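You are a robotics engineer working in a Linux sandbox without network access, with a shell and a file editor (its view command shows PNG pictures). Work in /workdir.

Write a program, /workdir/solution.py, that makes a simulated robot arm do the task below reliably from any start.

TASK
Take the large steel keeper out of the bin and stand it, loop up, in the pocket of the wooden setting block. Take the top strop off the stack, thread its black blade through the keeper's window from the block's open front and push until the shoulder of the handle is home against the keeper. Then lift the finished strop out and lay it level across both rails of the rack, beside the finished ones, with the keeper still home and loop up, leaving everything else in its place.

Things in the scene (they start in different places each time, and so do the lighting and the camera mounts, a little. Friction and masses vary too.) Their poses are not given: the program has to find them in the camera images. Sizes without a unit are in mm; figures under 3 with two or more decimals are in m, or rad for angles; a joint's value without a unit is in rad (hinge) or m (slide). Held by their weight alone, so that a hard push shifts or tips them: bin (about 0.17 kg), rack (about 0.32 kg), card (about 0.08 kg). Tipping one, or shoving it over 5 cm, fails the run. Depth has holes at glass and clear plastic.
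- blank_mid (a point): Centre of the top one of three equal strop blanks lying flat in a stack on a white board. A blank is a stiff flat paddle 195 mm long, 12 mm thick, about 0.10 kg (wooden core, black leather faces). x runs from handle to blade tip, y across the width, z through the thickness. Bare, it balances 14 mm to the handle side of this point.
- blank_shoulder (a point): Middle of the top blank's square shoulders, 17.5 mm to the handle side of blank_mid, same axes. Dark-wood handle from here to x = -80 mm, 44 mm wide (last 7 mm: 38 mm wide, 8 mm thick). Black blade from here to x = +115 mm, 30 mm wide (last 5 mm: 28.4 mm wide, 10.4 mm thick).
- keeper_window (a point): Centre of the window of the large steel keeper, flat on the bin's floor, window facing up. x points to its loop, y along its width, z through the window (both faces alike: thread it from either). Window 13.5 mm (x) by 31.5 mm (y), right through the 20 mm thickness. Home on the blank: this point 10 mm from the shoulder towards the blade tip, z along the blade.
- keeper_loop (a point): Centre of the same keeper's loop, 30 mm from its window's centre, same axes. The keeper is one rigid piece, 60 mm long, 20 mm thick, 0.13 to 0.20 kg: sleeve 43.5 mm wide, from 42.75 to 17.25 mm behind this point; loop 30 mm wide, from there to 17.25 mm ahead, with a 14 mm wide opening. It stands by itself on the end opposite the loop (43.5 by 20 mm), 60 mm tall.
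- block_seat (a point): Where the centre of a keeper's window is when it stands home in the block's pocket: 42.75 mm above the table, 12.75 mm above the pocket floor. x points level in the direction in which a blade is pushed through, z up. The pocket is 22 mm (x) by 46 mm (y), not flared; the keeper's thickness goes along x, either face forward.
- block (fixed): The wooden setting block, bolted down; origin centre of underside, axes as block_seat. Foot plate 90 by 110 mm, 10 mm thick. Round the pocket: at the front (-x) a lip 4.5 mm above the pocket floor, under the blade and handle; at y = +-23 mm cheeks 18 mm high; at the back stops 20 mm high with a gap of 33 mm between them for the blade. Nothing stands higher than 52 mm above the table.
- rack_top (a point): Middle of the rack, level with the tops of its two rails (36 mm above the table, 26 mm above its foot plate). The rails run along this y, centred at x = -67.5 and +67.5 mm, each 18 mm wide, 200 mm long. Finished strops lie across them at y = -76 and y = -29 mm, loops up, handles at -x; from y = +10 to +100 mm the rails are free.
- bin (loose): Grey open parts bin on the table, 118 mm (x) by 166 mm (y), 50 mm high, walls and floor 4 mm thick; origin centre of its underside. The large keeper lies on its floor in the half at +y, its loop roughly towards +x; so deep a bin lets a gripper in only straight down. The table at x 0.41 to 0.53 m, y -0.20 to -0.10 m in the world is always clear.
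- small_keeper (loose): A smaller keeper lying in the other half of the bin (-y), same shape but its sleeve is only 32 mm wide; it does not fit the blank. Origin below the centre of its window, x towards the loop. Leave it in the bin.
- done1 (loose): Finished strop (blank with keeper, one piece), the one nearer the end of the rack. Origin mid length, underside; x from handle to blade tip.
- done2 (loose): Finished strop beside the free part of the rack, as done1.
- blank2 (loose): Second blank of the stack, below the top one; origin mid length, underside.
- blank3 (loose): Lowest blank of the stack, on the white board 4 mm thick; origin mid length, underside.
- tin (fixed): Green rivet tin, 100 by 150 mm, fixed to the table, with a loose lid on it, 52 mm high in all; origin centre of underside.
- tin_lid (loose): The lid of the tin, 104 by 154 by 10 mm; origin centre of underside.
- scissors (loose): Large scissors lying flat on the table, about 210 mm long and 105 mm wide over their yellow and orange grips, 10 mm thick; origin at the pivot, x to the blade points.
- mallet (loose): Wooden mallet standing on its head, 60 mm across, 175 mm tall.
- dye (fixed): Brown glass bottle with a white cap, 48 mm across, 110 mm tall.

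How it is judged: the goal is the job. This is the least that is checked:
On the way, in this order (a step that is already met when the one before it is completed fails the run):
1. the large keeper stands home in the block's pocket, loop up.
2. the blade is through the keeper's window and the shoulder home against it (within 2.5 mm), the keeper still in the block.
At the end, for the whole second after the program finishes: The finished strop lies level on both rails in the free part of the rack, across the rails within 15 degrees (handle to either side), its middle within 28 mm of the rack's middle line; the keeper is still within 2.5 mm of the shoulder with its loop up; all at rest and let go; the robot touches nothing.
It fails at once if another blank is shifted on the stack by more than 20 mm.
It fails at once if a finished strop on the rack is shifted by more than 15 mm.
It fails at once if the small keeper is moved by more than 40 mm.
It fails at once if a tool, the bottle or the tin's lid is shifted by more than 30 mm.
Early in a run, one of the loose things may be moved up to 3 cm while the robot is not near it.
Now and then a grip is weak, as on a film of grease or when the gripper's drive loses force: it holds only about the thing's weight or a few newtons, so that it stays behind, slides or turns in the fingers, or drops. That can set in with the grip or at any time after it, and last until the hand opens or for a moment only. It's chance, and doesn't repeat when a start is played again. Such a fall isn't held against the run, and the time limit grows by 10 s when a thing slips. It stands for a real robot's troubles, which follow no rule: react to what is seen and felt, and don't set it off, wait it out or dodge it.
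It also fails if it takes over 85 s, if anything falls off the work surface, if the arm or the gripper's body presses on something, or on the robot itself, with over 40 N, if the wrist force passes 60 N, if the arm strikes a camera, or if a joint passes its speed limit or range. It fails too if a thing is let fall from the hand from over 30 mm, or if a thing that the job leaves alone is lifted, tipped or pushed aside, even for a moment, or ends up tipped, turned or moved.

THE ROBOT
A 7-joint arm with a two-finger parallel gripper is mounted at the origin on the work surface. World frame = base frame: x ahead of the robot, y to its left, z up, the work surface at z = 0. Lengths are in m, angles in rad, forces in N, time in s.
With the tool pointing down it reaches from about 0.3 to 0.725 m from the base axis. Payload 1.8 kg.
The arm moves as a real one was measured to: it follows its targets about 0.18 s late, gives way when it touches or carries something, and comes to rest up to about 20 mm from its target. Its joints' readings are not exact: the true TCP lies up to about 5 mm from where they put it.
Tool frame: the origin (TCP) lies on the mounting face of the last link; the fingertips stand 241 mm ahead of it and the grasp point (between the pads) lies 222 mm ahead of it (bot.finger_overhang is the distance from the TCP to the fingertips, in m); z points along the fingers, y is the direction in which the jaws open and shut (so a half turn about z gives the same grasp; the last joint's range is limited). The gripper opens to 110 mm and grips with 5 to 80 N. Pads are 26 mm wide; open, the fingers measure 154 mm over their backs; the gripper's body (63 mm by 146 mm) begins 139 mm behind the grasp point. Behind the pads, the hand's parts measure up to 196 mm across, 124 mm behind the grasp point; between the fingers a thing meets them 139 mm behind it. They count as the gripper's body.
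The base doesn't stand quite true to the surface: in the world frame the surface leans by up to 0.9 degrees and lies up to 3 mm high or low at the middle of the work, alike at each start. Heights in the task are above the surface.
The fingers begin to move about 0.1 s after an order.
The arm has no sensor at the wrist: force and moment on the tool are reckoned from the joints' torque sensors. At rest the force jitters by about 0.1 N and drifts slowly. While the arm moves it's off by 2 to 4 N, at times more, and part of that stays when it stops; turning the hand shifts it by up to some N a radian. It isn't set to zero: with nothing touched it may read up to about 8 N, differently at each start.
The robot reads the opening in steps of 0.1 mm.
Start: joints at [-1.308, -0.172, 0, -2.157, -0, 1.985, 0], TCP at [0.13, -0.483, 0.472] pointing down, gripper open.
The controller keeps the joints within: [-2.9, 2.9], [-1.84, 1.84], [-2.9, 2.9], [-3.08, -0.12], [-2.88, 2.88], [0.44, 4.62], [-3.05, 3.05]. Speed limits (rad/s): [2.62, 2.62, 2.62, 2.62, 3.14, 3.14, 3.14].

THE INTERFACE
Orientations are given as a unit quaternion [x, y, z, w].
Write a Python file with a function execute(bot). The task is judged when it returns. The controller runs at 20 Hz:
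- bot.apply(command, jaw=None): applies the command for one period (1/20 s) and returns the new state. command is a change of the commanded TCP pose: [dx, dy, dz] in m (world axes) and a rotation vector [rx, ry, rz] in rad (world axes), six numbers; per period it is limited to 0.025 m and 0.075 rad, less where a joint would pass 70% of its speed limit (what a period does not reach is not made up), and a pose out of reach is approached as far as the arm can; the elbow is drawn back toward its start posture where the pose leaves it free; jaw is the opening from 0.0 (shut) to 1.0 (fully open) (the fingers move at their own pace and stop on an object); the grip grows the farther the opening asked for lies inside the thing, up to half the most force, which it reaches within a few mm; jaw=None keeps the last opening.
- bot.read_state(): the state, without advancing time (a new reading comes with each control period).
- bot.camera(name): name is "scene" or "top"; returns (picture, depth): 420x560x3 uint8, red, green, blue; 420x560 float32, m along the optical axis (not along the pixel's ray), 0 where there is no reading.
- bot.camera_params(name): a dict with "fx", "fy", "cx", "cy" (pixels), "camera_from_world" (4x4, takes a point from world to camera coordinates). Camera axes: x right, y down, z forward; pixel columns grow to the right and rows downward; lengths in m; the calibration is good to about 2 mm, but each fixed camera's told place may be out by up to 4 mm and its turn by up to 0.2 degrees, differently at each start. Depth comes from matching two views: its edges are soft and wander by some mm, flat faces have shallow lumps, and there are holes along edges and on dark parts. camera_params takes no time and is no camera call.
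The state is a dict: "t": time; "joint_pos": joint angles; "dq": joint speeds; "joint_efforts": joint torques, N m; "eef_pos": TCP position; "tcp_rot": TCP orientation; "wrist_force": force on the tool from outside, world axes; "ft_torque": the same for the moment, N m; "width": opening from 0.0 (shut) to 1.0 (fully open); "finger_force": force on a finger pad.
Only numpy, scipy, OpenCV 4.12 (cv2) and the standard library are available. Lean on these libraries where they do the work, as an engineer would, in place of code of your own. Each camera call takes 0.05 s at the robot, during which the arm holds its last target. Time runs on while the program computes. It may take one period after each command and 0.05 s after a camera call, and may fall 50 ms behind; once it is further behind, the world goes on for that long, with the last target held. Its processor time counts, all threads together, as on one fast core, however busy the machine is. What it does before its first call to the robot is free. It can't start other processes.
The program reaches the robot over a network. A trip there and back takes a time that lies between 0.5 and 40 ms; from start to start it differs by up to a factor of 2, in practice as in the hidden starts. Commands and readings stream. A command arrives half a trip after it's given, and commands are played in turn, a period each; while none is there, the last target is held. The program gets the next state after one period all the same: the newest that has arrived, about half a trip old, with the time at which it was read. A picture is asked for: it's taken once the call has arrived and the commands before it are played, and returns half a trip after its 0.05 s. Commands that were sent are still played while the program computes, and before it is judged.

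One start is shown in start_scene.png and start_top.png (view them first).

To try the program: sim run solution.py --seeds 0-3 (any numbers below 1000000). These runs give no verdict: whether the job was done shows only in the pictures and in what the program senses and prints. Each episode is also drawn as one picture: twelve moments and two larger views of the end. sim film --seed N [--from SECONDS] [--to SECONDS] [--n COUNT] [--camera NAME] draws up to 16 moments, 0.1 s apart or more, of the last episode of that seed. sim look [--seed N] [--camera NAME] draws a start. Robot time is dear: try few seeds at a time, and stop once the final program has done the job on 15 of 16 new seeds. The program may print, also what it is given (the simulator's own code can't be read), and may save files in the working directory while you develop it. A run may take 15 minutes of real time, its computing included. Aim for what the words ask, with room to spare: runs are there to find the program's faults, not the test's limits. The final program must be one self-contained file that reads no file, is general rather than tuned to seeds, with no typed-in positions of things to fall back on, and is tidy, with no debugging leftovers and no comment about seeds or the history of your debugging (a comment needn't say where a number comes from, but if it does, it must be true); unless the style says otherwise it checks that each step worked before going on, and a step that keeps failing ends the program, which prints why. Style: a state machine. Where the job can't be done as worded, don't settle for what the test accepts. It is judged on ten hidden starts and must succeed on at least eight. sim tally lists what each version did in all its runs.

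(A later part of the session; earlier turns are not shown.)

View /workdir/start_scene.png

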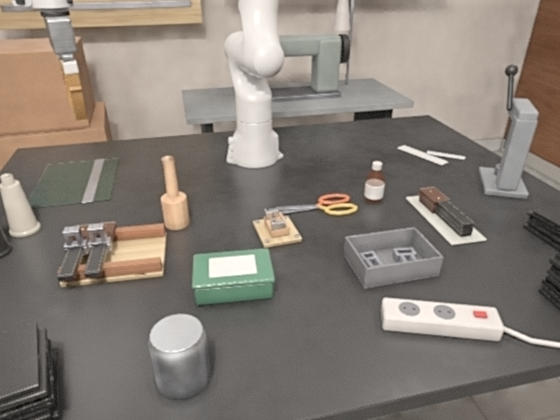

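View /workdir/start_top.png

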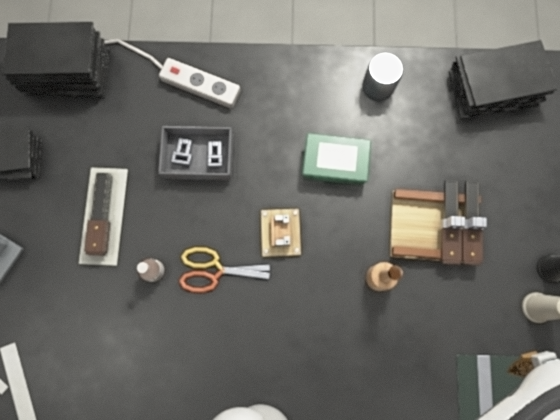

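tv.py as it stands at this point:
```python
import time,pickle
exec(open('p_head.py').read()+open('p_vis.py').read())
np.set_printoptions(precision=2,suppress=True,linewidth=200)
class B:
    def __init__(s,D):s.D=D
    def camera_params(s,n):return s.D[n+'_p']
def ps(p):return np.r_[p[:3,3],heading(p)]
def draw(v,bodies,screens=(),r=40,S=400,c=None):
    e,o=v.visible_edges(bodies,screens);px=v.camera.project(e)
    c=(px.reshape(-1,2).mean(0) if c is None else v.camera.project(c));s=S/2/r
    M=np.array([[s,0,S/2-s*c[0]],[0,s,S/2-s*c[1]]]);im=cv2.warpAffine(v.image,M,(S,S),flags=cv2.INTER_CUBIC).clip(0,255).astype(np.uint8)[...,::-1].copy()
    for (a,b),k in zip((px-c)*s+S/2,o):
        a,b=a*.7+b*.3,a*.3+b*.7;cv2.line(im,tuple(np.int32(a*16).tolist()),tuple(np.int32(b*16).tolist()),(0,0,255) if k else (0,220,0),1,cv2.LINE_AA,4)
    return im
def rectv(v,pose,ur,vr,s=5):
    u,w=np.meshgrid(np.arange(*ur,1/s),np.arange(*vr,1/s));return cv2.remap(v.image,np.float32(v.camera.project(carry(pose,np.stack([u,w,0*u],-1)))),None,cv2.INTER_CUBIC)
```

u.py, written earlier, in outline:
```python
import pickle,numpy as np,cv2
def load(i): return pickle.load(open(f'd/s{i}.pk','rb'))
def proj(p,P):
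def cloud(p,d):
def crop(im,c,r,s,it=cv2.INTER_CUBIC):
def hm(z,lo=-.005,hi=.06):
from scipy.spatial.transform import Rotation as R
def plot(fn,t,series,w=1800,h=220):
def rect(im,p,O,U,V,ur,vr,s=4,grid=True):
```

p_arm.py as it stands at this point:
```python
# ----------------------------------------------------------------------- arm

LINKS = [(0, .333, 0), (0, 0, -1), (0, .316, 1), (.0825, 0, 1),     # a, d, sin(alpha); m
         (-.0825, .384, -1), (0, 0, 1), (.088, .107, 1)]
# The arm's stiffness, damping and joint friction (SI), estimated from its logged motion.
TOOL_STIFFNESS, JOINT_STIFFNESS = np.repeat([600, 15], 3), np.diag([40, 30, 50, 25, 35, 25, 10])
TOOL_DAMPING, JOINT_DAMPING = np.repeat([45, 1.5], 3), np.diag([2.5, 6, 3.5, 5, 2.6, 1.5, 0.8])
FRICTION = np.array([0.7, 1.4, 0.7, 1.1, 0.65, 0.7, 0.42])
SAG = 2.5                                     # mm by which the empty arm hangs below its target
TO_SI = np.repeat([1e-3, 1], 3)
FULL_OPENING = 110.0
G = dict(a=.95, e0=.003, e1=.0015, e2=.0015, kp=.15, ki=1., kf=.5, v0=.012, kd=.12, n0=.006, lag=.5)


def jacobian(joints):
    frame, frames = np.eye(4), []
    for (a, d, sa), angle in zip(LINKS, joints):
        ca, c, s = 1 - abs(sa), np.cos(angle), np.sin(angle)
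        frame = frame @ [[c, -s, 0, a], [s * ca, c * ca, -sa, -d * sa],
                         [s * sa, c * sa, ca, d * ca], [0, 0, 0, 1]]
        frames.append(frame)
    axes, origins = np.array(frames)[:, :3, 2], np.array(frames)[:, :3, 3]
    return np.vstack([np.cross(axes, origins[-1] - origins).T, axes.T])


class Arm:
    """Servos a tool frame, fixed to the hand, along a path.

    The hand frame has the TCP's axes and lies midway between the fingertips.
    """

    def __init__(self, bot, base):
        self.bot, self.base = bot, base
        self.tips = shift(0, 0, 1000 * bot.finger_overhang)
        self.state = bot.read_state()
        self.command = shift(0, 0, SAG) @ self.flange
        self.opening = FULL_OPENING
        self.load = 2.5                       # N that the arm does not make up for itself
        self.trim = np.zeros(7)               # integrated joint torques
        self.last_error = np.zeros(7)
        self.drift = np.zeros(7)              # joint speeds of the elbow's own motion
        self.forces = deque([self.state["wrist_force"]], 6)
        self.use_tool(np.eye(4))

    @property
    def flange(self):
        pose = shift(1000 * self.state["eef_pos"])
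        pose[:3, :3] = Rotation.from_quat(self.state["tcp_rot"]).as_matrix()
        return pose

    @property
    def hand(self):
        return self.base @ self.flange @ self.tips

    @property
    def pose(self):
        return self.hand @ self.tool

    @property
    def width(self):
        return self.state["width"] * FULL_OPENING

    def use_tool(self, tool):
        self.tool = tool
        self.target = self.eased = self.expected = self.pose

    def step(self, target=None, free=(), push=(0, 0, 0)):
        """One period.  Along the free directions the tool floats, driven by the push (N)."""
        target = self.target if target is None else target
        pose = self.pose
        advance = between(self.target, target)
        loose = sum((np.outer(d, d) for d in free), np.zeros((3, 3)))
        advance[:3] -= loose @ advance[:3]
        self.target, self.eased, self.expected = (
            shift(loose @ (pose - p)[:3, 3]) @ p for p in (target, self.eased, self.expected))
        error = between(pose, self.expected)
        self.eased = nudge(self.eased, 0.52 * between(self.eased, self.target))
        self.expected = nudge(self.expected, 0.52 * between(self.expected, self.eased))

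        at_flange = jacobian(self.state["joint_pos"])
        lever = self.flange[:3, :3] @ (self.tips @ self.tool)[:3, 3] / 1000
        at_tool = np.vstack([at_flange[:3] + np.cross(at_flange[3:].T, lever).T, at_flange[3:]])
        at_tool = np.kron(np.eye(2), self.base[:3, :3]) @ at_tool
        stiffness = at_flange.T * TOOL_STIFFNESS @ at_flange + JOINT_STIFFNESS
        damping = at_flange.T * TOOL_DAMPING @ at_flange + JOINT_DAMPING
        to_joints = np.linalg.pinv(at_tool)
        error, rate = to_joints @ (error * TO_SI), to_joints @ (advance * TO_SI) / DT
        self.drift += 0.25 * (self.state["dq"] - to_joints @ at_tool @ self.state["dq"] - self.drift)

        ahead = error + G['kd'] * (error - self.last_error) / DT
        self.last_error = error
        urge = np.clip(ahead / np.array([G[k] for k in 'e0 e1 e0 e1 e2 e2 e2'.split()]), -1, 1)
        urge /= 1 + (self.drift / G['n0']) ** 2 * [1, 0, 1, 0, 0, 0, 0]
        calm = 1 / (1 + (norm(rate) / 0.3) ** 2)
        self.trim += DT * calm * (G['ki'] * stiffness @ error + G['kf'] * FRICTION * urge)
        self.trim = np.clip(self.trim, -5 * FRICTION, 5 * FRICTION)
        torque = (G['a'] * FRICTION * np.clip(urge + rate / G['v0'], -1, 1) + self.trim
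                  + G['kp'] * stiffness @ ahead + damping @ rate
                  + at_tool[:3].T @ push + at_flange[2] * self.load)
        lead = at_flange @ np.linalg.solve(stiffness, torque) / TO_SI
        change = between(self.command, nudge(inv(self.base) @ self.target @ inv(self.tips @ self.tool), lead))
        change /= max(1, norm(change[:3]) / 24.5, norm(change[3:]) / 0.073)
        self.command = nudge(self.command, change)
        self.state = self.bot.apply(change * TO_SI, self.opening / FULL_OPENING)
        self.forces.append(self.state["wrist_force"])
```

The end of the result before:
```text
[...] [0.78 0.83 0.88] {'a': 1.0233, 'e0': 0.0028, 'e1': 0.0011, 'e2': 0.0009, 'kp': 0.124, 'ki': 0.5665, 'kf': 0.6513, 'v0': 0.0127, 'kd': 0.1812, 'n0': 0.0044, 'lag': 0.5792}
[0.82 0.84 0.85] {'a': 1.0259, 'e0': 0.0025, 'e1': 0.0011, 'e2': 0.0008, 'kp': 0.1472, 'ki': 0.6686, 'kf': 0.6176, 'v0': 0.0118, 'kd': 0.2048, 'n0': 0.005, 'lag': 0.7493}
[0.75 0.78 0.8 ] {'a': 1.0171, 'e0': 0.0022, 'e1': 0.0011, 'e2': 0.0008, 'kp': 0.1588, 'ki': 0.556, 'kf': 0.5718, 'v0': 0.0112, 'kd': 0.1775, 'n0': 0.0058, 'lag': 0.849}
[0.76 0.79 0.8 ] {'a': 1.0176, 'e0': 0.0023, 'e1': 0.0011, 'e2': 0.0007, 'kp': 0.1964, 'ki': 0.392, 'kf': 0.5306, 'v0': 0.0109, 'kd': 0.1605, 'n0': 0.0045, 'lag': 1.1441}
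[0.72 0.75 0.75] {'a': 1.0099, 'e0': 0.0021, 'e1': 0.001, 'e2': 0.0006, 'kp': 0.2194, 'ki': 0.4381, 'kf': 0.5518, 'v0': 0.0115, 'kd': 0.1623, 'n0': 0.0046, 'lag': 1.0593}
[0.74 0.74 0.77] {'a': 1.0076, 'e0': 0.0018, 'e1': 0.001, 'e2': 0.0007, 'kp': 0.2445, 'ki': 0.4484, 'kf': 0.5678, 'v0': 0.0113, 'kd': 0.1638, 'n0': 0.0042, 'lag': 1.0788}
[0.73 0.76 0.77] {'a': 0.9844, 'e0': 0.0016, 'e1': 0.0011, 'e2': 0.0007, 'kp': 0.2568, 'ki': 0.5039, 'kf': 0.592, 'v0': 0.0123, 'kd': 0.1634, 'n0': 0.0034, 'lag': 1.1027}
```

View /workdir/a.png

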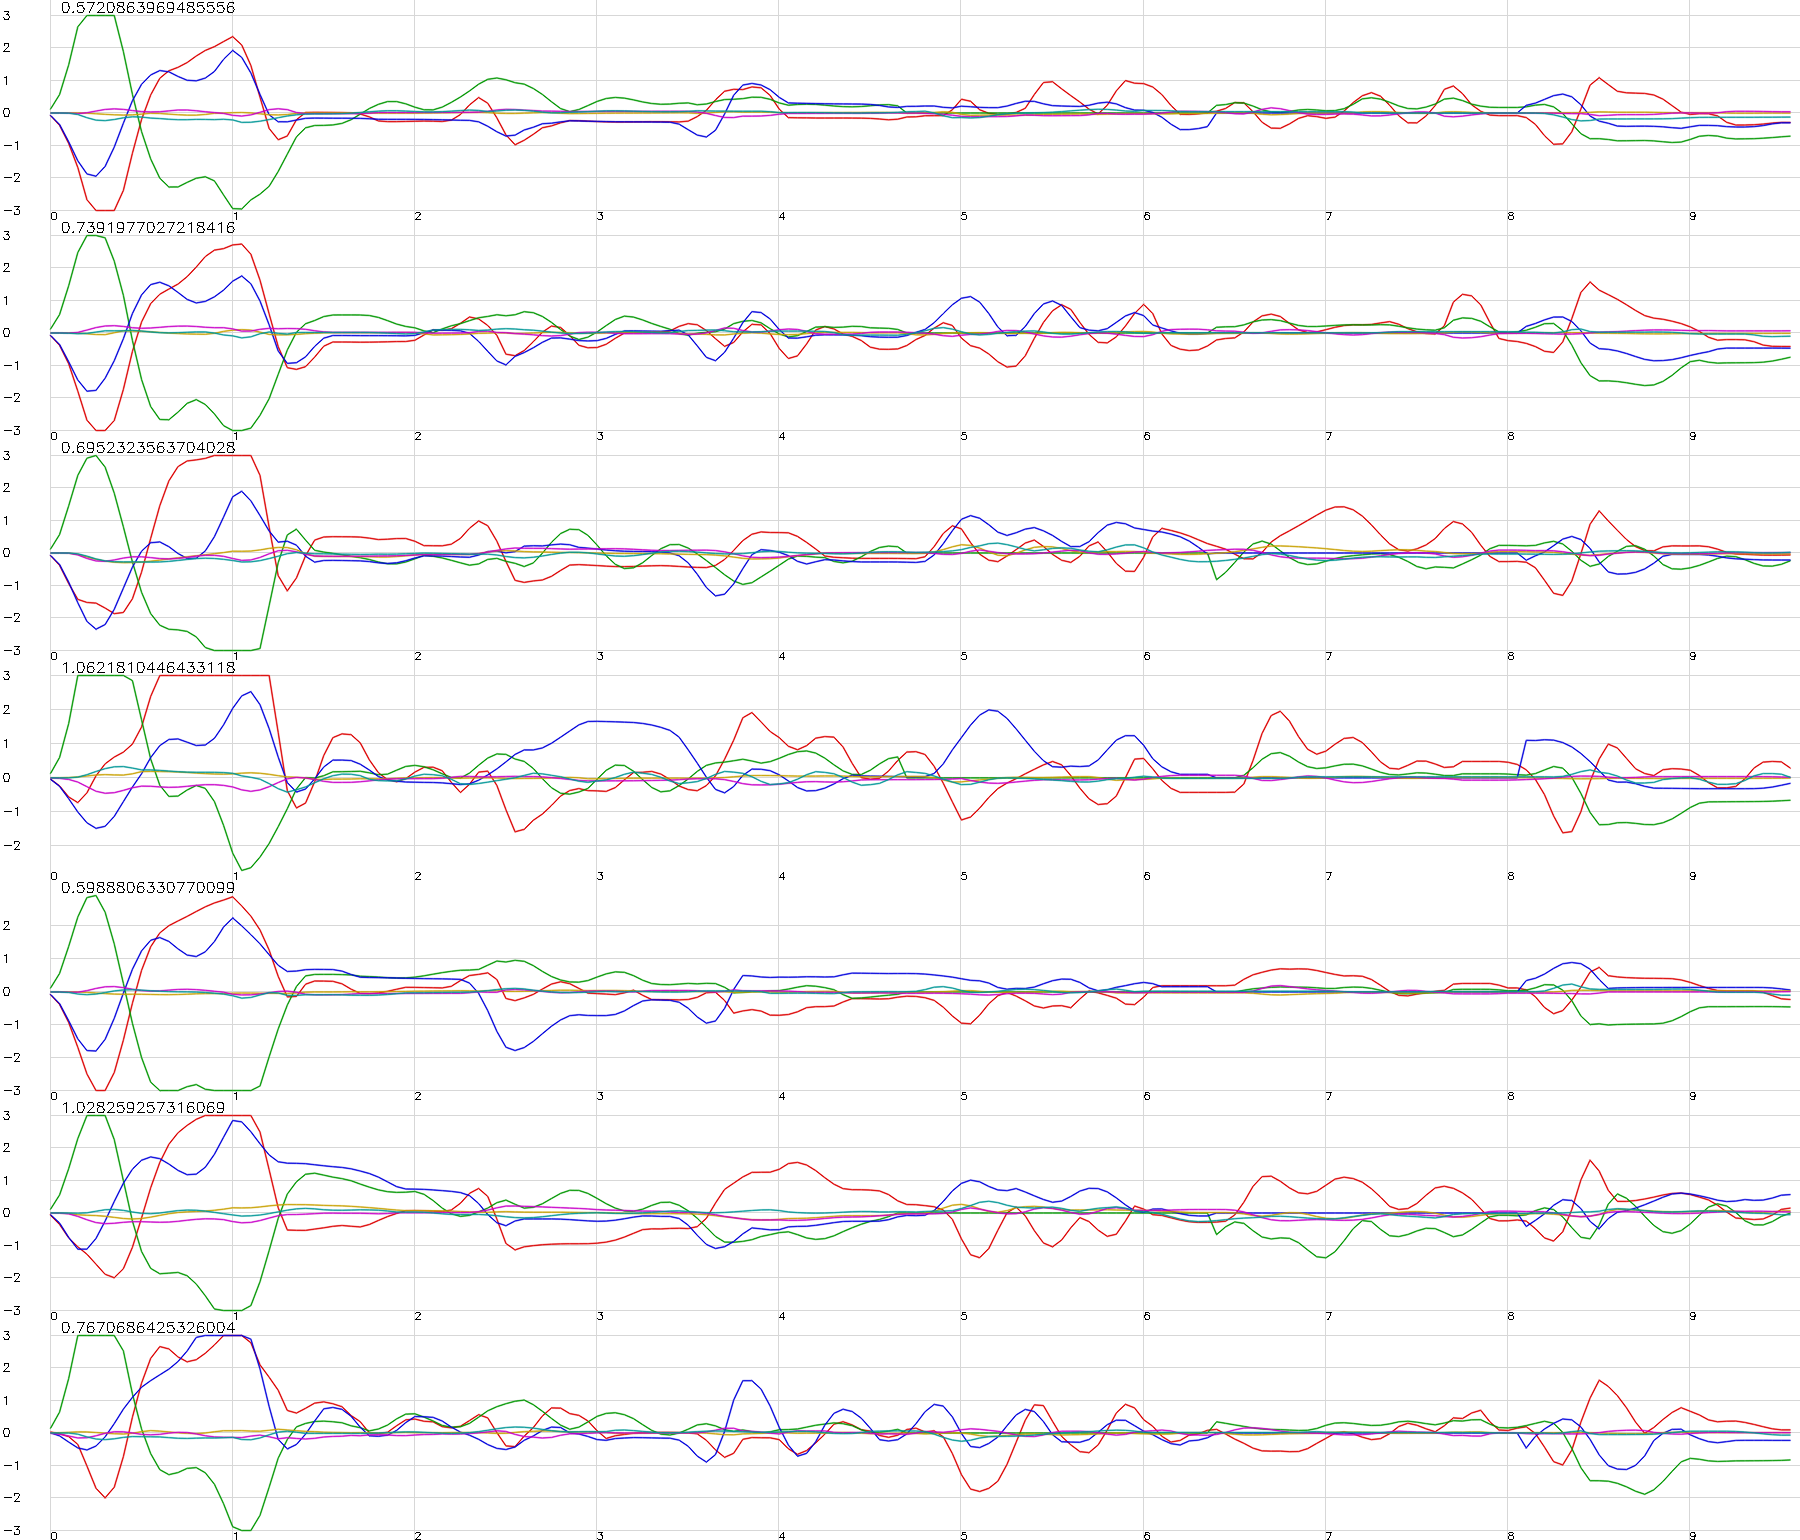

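```bash
cd /workdir; python3 - <<'E'
import re
s=open('p_arm.py').read()
s=re.sub(r"G = dict.*\n","",s)
s=s.replace("SAG = 2.5 ","BREAKAWAY = np.array([2.5, 1.3, 2.5, 1.3, 1, 1, 1]) / 1000   # joint errors met with the full friction torque\nSAG = 2.5 ")
a=s.index("        ahead = error");b=s.index("        lead = ")
s=s[:a]+'''        # Joints that the elbow's drift keeps sliding need no help to break away.
        ahead = error + 0.15 * (error - self.last_error) / DT
        self.last_error = error
        urge = np.clip(ahead / BREAKAWAY, -1, 1)
        urge[[0, 2]] /= 1 + (self.drift[[0, 2]] / 0.004) ** 2
        calm = 1 / (1 + (norm(rate) / 0.3) ** 2)
        self.trim = np.clip(self.trim + 0.6 * DT * calm * (stiffness @ error + FRICTION * urge),
                            -4 * FRICTION, 4 * FRICTION)
        torque = (0.92 * FRICTION * np.clip(urge + rate / 0.012, -1, 1) + self.trim
                  + 0.2 * stiffness @ ahead + damping @ rate
                  + at_tool[:3].T @ push + at_flange[2] * self.load)
'''+s[b:]
s=s.replace("        self.use_tool(np.eye(4))\n","        self.held_width = None                # of the thing in the hand\n        self.use_tool(np.eye(4))\n",1)
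s=s.replace("self.load = 2.5                       # N that the arm does not make up for itself","self.load = HAND_LOAD")
s=s.replace("TO_SI = ","HAND_LOAD = 2.5                               # N of the hand's weight that cause the sag\nTO_SI = ",1)
s=s.replace('class Arm:','''class GripLost(Exception):
    """The fingers no longer hold the thing."""


class Arm:''')
s+='''        if self.held_width and self.width < self.held_width - 5:
            raise GripLost

    def wait(self, seconds):
        for _ in range(round(seconds / DT)):
            self.step()

    def settle(self, within=0.7, patience=0.8):
        close = 0
        for _ in range(round(patience / DT)):
            self.step()
            close = close + 1 if norm(between(self.pose, self.target)[:3]) < within else 0
            if close >= 2:
                return

    def move(self, *poses, speed=450, accel=1500, overlap=0.3):
        """Go through the poses, each leg blending into the next."""
        start, legs, begin, last = self.target, [], 0.0, 0.0
        for a, b in zip((start, *poses), poses):
            twist = between(a, b)
            flange = between(a @ inv(self.tips @ self.tool), b @ inv(self.tips @ self.tool))
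            length, angle = max(norm(twist[:3]), norm(flange[:3])), norm(twist[3:])
            ramp = max(min(np.sqrt(1.5 * length / accel), 1.5 * speed / accel),
                       min(np.sqrt(angle / 3), 0.4), 0.12)
            lasts = ramp + max(length / speed, angle / 1.15, ramp)
            begin += last - overlap * min(last, lasts)
            legs.append((begin, lasts, ramp, twist))
            last = lasts
        for time in np.arange(DT, begin + last + DT, DT):
            pose = start
            for begin, lasts, ramp, twist in legs:
                pose = nudge(pose, twist * progress(time - begin, lasts, ramp))
            self.step(pose)

    def force(self, samples=2):
        return np.mean(list(self.forces)[-samples:], 0)

    def touch(self, direction, distance, speed=25, firm=3.5):
        """Advance until something resists; tells whether it did."""
        start, trim, rest = self.target, self.trim, self.force(6)
        for gone in np.arange(speed * DT, distance + 0.35 * speed, speed * DT):
            self.step(shift(direction * min(gone, distance)) @ start)
            resisted = (rest - self.force()) @ direction
            behind = between(self.pose, self.expected)[:3] @ direction - speed * DT
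            if (resisted > firm and behind > 1.5) or resisted > firm + 4 or behind > firm + 3:
                self.yield_along(direction)
                self.trim = trim
                return True
        return False

    def yield_along(self, direction):
        """Give up the part of the target that lies beyond a contact."""
        back = shift(direction * (between(self.target, self.pose)[:3] @ direction))
        self.target = self.eased = self.expected = back @ self.target
        self.last_error = np.zeros(7)

    def correct(self, offset):
        """Take in that the hand really is this far from where it was believed to be."""
        self.base, self.target, self.eased, self.expected = (
            shift(offset) @ pose for pose in (self.base, self.target, self.eased, self.expected))

    def grip(self, width, weight):
        """Close gently on a thing of this width; tells whether the fingers stopped on it."""
        while self.opening > width - 4:
            self.opening -= 3
            self.step()
        self.opening = width - 14
        self.wait(0.3)
        if abs(self.width - width) > 3:
            return False
        self.held_width, self.load = width, HAND_LOAD + weight
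        return True

    def release(self, opening):
        self.held_width, self.load, self.opening = None, HAND_LOAD, opening
        self.use_tool(np.eye(4))
        self.wait(0.35)


'''
s=s.replace('class GripLost','''def progress(time, lasts, ramp):
    """Share of a leg done: a steady speed between two cosine ramps."""
    def run_up(t):
        early = np.clip(t, 0, ramp)
        return (early - ramp / np.pi * np.sin(np.pi * early / ramp)) / 2 + max(t - ramp, 0)

    return (run_up(time) - run_up(time - lasts + ramp)) / (lasts - ramp)


class GripLost''')
open('p_arm.py','w').write(s)
E
cat > p_job.py <<'E'
# ----------------------------------------------------------------------- job

DOWN = turn(X, 180)                           # the hand pointing down
CLEAR_SPOT = (470, -150)                      # middle of the table area that is always clear
LOOP_WIDTH, HANDLE_WIDTH = 30, 44
KEEPER_WEIGHT, BLANK_WEIGHT = 1.6, 1.0        # N
BLADE_TIP = shift(115, 0, 0)

# The hand's pose in the frame of the thing that it holds.
FLAT_GRASP = shift(31, 0, -2) @ DOWN
SLANT_GRASP = shift(27, 0, 3) @ turn(Y, 45) @ DOWN
HANDLE_GRASP = shift(-21, 0, -3.5) @ DOWN


class Failure(Exception):
    """The job cannot go on."""


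def raised(pose, by):
    return shift(0, 0, by) @ pose


def at_height(pose, z):
    return raised(pose, z - pose[2, 3])


class Job:
    def __init__(self, bot):
        self.bot = bot
        self.top, self.scene = Camera(bot, "top"), Camera(bot, "scene")

    def view(self, camera, frames=1):
        return View(camera, [self.bot.camera(camera.name) for _ in range(frames)])

    def glance(self, *cameras):
        """Pictures of the resting hand, and its pose while they were taken."""
        before = self.arm.hand
        views = [self.view(camera) for camera in cameras]
        self.arm.state = self.bot.read_state()
        return views

    def fingers(self):
        return [(FINGER, self.arm.hand @ turn(Z, side) @ shift(0, self.arm.width / 2, 0)) for side in (0, 180)]

    def whole_hand(self):
        return [*self.fingers(), (PALM, self.arm.hand)]

    def register(self, view, solid, pose, screens=(), mm=8):
        motion, _ = fit_edges([view], [(solid, pose)], [slide(X, mm), slide(Y, mm)], screens)
        self.scene.pose = inv(motion) @ self.scene.pose

    def find_hand(self, view, mm=10):
        hand = self.arm.hand
        sight = unit(carry(hand, (0, 0, -80)) - self.scene.eye)
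        level = unit(np.cross(sight, Z))
        motion, score = fit_edges([view], self.fingers(), [slide(level, mm), slide(np.cross(level, sight), mm)],
                                  [(PALM, hand)])
        x, y, z = carry(inv(motion @ hand), view.cloud(2)).T
        slope = sight @ hand[:3, 0]
        proud = x + np.sign(slope) * PALM_FACE
        on_palm = (abs(y) < 60) & (abs(z + 194) < 22) & (abs(proud) < 15)
        farther = np.median(proud[on_palm]) / slope if abs(slope) > 0.6 and on_palm.sum() > 50 else 0
        self.arm.correct(motion[:3, 3] + farther * sight)
        self.say("hand", motion[:3, 3], farther, score)

    def say(self, *words):
        print(f"{self.bot.read_state()['t']:5.1f} s", *words)

    def survey(self):
        top, scene = self.view(self.top, 2), self.view(self.scene, 2)
        self.arm = Arm(self.bot, level_cameras([top, scene]))
        heights = top.height_map()
        block, _ = match_heights(heights, BLOCK.parts, range(-114, -65, 8))
        self.block, score = fit_lying([top], BLOCK, block)
        self.block, score = fit_lying([top], BLOCK, self.block, 2, 2)
        self.seat = self.block @ SEAT_IN_BLOCK
        self.register(scene, BLOCK, self.block, mm=14)
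        self.scene_at_block = self.scene.pose
        tray, _ = match_heights(heights, BIN.parts, range(-16, 17, 8))
        self.bin, _ = fit_lying([top], BIN, tray, 9, 7)
        keeper, _ = match_heights(heights, KEEPER.at(shift(0, 0, 14)), range(-40, 41, 5), carry(self.bin, [-12, 40, 0]), 30, 4, 1)
        self.keeper, _ = fit_lying([top], KEEPER, raised(keeper, 14), screens=[(BIN, self.bin)])
        self.register(scene, KEEPER, self.keeper, [(BIN, self.bin)])
        return self.pick_keeper

    def pick_keeper(self):
        arm = self.arm
        arm.opening = LOOP_WIDTH + 11
        backs = np.array([(x, s * (arm.opening / 2 + t), -h) for x in (-13, 13) for s in (-1, 1)
                          for h in range(0, 60, 2) for t in [np.interp(h, (0, 20, 40, 60), (2.5, 13.5, 23, 29.5))]])
        for roll in range(0, 17, 2):
            grasp = self.keeper @ shift(0, 0, 4) @ turn(X, roll) @ shift(0, 0, -4) @ FLAT_GRASP
            pts = carry(inv(self.bin) @ grasp, backs)
            room = 79 - abs(pts[pts[:, 2] < 50, 1]).max()
            if room > 3:
                break
        self.say("roll", roll, room)
        arm.move(at_height(grasp, 200), at_height(grasp, 62), overlap=0.9)
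        arm.settle(1.5)
        self.find_hand(*self.glance(self.scene))
        arm.move(raised(grasp, 22), grasp, speed=80)
        arm.settle(1.0, 0.4)
        ok = arm.grip(LOOP_WIDTH, KEEPER_WEIGHT)
        self.say(ok, arm.width, arm.state["finger_force"], between(arm.pose, grasp))
        arm.use_tool(inv(FLAT_GRASP))
        return self.lay_keeper

    def lay_keeper(self):
        arm = self.arm
        spot = placed(*CLEAR_SPOT, 10, heading(self.block) + 180) @ shift(-20, 0, 0)
        arm.move(at_height(arm.target, 90), at_height(spot, 90), raised(spot, 9))
        arm.settle(2, 0.3)
        ok = arm.touch(-Z, 18)
        self.say(ok, between(spot, arm.pose))
        self.keeper = placed(*arm.pose[:2, 3], 10, heading(arm.pose))
        arm.release(LOOP_WIDTH + 26)
        return self.regrasp_keeper

    def regrasp_keeper(self):
        arm = self.arm
        self.scene.pose = self.scene_at_block
        arm.move(raised(self.keeper @ shift(14, 0, 0) @ SLANT_GRASP, 14))
        arm.settle(1.5)
        views = self.glance(self.top, self.scene)
        motion, score = fit_edges(views, self.fingers(), [slide(a, 5) for a in (X, Y, Z)], [(PALM, arm.hand)])
        arm.correct(motion[:3, 3])
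        keeper, score2 = fit_lying(views[:1], KEEPER, self.keeper, 8, 8, self.whole_hand())
        self.say("hand", motion[:3, 3], score, between(self.keeper, keeper), score2)
        self.keeper = keeper
        arm.move(self.keeper @ SLANT_GRASP)
        arm.opening = LOOP_WIDTH + 10
        arm.settle(1.0, 0.5)
        ok = arm.grip(LOOP_WIDTH, KEEPER_WEIGHT)
        self.say(ok, arm.width, between(arm.pose, arm.target))
        arm.use_tool(inv(SLANT_GRASP))
        return self.seat_keeper

    def seat_keeper(self):
        arm = self.arm
        def over(x, y, z):
            return self.seat @ shift(x, y, z) @ turn(Z, 180) @ UPRIGHT
        arm.move(raised(arm.target, 20), over(100, 0, 5))
        arm.settle(1.0)
        views = self.glance(self.top, self.scene)
        motion, score = fit_edges(views, self.fingers(), [slide(a, 5) for a in (X, Y, Z)], [(PALM, arm.hand), (KEEPER, arm.pose)])
        arm.correct(motion[:3, 3])
        self.say("hand", motion[:3, 3], score)
        pose = arm.pose
        motion, score = fit_edges(views, [(KEEPER, pose)], [slide(pose[:3, 0], 4), slide(pose[:3, 1], 1), slide(pose[:3, 2], 4), spin(pose[:3, 1], 6)], self.whole_hand())
        self.say("keeper", between(pose, motion @ pose), score)
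        arm.use_tool(inv(arm.hand) @ motion @ pose)
        arm.move(over(80, 0, 32), over(-3, 0, 32), over(-3, 0, 25))
        arm.settle()
        ok = arm.touch(-Z, 12)
        self.say(ok, (inv(self.seat) @ arm.pose)[:3, 3])
        arm.move(over(0.5, 0, 9))
        arm.settle(1, 0.3)
        ok = arm.touch(-Z, 16)
        self.say(ok, (inv(self.seat) @ arm.pose)[:3, 3])
        arm.release(LOOP_WIDTH + 20)
        arm.move(arm.target @ shift(0, 0, -45), placed(*self.seat[:2, 3], 150, 0) @ DOWN)
        arm.wait(0.1)
        return self.pick_blank

    def pick_blank(self):
        arm = self.arm
        top, scene = self.glance(self.top, self.scene)
        heights = top.height_map()
        blank, _ = match_heights(heights, BLANK.at(shift(0, 0, 34)), range(-24, 25, 6), floor=4)
        self.blank, score = fit_lying([top], BLANK, raised(blank, 34))
        self.register(scene, BLANK, self.blank)
        grasp = self.blank @ HANDLE_GRASP
        arm.opening = 24
        arm.move(at_height(grasp, 130), raised(grasp, 24), overlap=0.7)
        arm.settle(1.5)
        top, scene = self.glance(self.top, self.scene)
        self.find_hand(scene)
        self.scene.pose = self.scene_at_block
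        home = self.seat @ UPRIGHT
        motion, score = fit_edges([top, scene], [(KEEPER, home)], [slide(X, 3), slide(Y, 3), slide(Z, 5), spin(Z, 3)], [(BLOCK, self.block)])
        self.say("keeper home", (inv(self.seat) @ motion @ home)[:3, 3], heading(motion), score)
        rack, _ = match_heights(top.height_map(), RACK.parts + FINISHED.parts, range(-18, 19, 6))
        self.rack, score = fit_lying([top], RACK, rack, 10, 7, [(FINISHED, rack)])
        arm.move(raised(grasp, 16))
        ok = arm.touch(-Z, 16, 20)
        self.say(ok, arm.pose[2, 3] - 40)
        arm.correct(Z * (40 - arm.pose[2, 3]))
        arm.move(raised(grasp, 14))
        arm.opening = HANDLE_WIDTH + 16
        arm.wait(0.3)
        arm.move(grasp)
        arm.settle()
        ok = arm.grip(HANDLE_WIDTH, BLANK_WEIGHT)
        self.say(ok, arm.width, between(arm.pose, arm.target))
        arm.use_tool(inv(HANDLE_GRASP))
        return self.thread

    def thread(self):
        arm = self.arm
        ready = self.seat @ shift(-10 - 115 - 10, 0, 0)
        arm.move(at_height(arm.target, 125), at_height(ready, 125), ready)
        arm.use_tool(arm.tool @ BLADE_TIP)
        arm.move(self.seat @ shift(-20, 0, 0))
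        arm.settle()
        views = self.glance(self.top, self.scene)
        motion, score = fit_edges(views[1:], self.fingers(), [slide(Y, 6), slide(Z, 6)], [(PALM, arm.hand)])
        self.say("hand", motion[:3, 3], score)
        pose = arm.pose @ inv(BLADE_TIP)
        motion, score = fit_edges(views, [(BLANK, pose)], [slide(a, 5) for a in (X, Y, Z)], self.whole_hand() + [(BLOCK, self.block), (KEEPER, self.seat @ UPRIGHT)])
        self.say("blank", motion[:3, 3], score)
        arm.correct(motion[:3, 3])
        arm.move(self.seat @ shift(-14, 0, 0))
        arm.settle(0.5)
        ahead = self.seat[:3, 0]
        for y, z in [(0, 0), (0, -1), (0, 1), (1, 0), (-1, 0), (0, -2), (0, 2)]:
            x = (inv(self.seat) @ arm.pose)[0, 3]
            if y or z:
                arm.move(self.seat @ shift(x - 2, y, z))
                arm.settle(0.5)
            ok = arm.touch(ahead, 22 - x, 18)
            self.say(ok, (inv(self.seat) @ arm.pose)[:3, 3])
            self.glance(self.top, self.scene)
            if not ok:
                break
        else:
            return None
        ok = arm.touch(ahead, 95, 45, 8)
        self.say(ok, (inv(self.seat) @ arm.pose)[:3, 3])
        self.glance(self.top, self.scene)
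        return self.rack_strop

    def rack_strop(self):
        arm = self.arm
        arm.use_tool(arm.tool @ inv(BLADE_TIP))
        arm.load += KEEPER_WEIGHT
        arm.move(raised(arm.target, 28), speed=50)
        rest = self.rack @ shift(-13, 52, 42)
        arm.move(at_height(arm.target, 125), at_height(rest, 125), raised(rest, 10), speed=350, accel=900)
        arm.settle(1.5)
        self.glance(self.top, self.scene)
        ok = arm.touch(-Z, 20, firm=5)
        self.say(ok, between(rest, arm.pose))
        arm.release(HANDLE_WIDTH + 16)
        arm.move(at_height(arm.target, 140), placed(*self.seat[:2, 3], 150, 0) @ DOWN)
        self.glance(self.top, self.scene)


def execute(bot):
    job = Job(bot)
    state = job.survey
    while state:
        job.say(state.__name__)
        state = state()
E
cat > p_dev.py <<'E'

import pickle,traceback
np.set_printoptions(precision=2,suppress=True,linewidth=200)
_L=[];_F=[];_V=[];_step=Arm.step;_fit=fit_edges;_ex=execute;_vi=View.__init__;_B=[]
def step(s,*a,**k):
    try:_step(s,*a,**k)
    finally:_L.append(dict(s.state,pose=s.pose,exp=s.expected,trim=s.trim,hand=s.hand))
Arm.step=step
def vi(s,c,fr):
    _vi(s,c,fr);s.k=len(_V);_V.append((c.name,fr,_B[0].read_state()['t'],c.pose))
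View.__init__=vi
def nm(so):return next((k for k,v in globals().items() if v is so),None)
def fit_edges(views,bodies,twists,screens=(),pivot=None):
    r=_fit(views,bodies,twists,screens,pivot);_F.append(dict(v=[(v.k,v.camera.pose) for v in views],b=[(nm(a),p) for a,p in bodies],s=[(nm(a),p) for a,p in screens],r=r,tw=twists,pivot=pivot));return r
def execute(bot):
    _B.append(bot);key='%05d'%(int(abs(bot.camera_params('top')['camera_from_world'][0][3])*1e9)%10**5);print('LOG',key)
    try:_ex(WRAP(bot) if 'WRAP' in globals() else bot)
    except Exception:print(traceback.format_exc()[-900:])
    finally:pickle.dump(dict(L=_L,F=_F,V=_V,top_p=bot.camera_params('top'),scene_p=bot.camera_params('scene')),open('/workdir/d/r%s.pk'%key,'wb'))
E
cat > go.sh <<'E'
cd /workdir; cat p_head.py p_vis.py p_arm.py p_job.py > solution.py; cat solution.py p_dev.py $2 > dev.py
sim run dev.py --seeds $1 | tee out.txt | grep -v 'drawn\|LOG'
awk '/^seed [0-9]+:/{s=$2+0} /LOG/{print "mv d/r"$2".pk d/run"s".pk"}' out.txt | sh
E
cat > show.py <<'E'
import sys
from tv import *
from u import plot
def load(s):
    D=pickle.load(open(f'd/run{s}.pk','rb'));return D
def gv(D,k,pose=None):
    n,fr,t,p=D['V'][k];c=Camera(B(D),n);c.pose=p if pose is None else pose;v=View(c,fr);v.t=t;return v
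def sol(l):return [(globals()[a],p) for a,p in l if a in globals()]
def tile(ims,fn,n=6):
    ims=ims+[ims[0]*0]*(-len(ims)%n);cv2.imwrite(fn,np.vstack([np.hstack(ims[i:i+n]) for i in range(0,len(ims),n)]))
def fits(D,sel=lambda f,t:True,S=330):
    ims=[]
    for f in D['F']:
        for k,p in f['v']:
            v=gv(D,k,p)
            if not sel(f,v.t):continue
            n=f['b'][0][0];im=draw(v,[(a,f['r'][0]@q) for a,q in sol(f['b'])],sol(f['s']),{'KEEPER':24,'BLOCK':34}.get(n,50),S);cv2.putText(im,'%.1f %s %.2f'%(v.t,n,f['r'][1]),(3,14),0,.5,(0,255,255));ims.append(im)
    return ims
if __name__=='__main__':
    D=load(sys.argv[1]);a,b=map(float,sys.argv[2:4]) if len(sys.argv)>2 else (0,999)
    L=[l for l in D['L'] if a<l['t']<b];g=lambda k:np.array([l[k] for l in L]);e=np.array([between(l['exp'],l['pose']) for l in L]);h=g('hand')[:,:3,3]
    plot('a.png',g('t'),[('hand',h-h[0]*[1,1,0]),('err',e[:,:3].clip(-5,5)),('rot',(e[:,3:]*57).clip(-1.5,1.5)),('F',g('wrist_force')),('w,ff',np.c_[g('width')*110,g('finger_force')])],h=190)
    ims=fits(D,lambda f,t:a<t<b)
    if ims:tile(ims,'b.png')
E
sh go.sh 1; python3 show.py 1
```

View /workdir/a.png

View /workdir/b.png

```text
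seed 1: ran (49.97 s, 0.56 s of it while the program computed)
  peaks (forces smoothed over 0.04 s; joint_speed as a share of its limit): {'wrist_N': 22.65, 'joint_speed': 0.71}
  printed:
      0.0 s survey
      0.5 s pick_keeper
      0.5 s roll 14 4.155332124529764
      3.3 s hand [ 1.8   5.03 -1.69] 4.960891808281189 0.5517702102661133
      5.0 s True 29.192307692307693 37.745796018862166 [-0.13 -0.51  0.83  0.    0.   -0.  ]
      5.0 s lay_keeper
      8.7 s True [-2.15  0.78 -2.24  0.    0.01 -0.  ]
      9.1 s regrasp_keeper
     11.2 s hand [-1.32  3.9   1.17] 0.6011102199554443 [1.49 2.25 0.   0.   0.   0.01] 0.7747519612312317
     12.5 s True 27.589592760181 [ 0.08  1.13  1.51 -0.01  0.    0.  ]
     12.5 s seat_keeper
     15.5 s hand [ 1.67 -2.53  0.92] 0.5578210353851318
     15.5 s keeper [ 0.38 -4.69  2.03 -0.04 -0.01  0.  ] 0.6670556664466858
     17.8 s True [-3.13  0.76 19.57]
     18.8 s True [0.6  1.19 1.97]
     21.7 s pick_blank
     24.4 s hand [-1.62  2.43  2.4 ] 10.509422526337026 0.4611921012401581
     24.4 s keeper home [ 0.08 -2.57  0.13] -1.0290000000000004 0.6054109334945679
     25.3 s True 1.0556298776678261
     27.5 s True 41.21266968325792 [-0.49  0.06 -0.35  0.    0.    0.  ]
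     27.5 s thread
     31.4 s hand [0.   1.5  0.08] 0.5631080269813538
     31.4 s blank [ 0.97  1.1  -5.7 ] 0.2672976851463318
     33.5 s True [1.5  1.11 0.04]
     35.1 s True [ 1.88  1.08 -0.92]
     36.4 s True [2.73 0.29 1.57]
     38.9 s False [20.13  1.29  0.12]
     41.2 s True [99.59  5.38  3.62]
     41.3 s rack_strop
     46.2 s True [ 1.04  0.88  1.63  0.   -0.   -0.  ]
1 run
```

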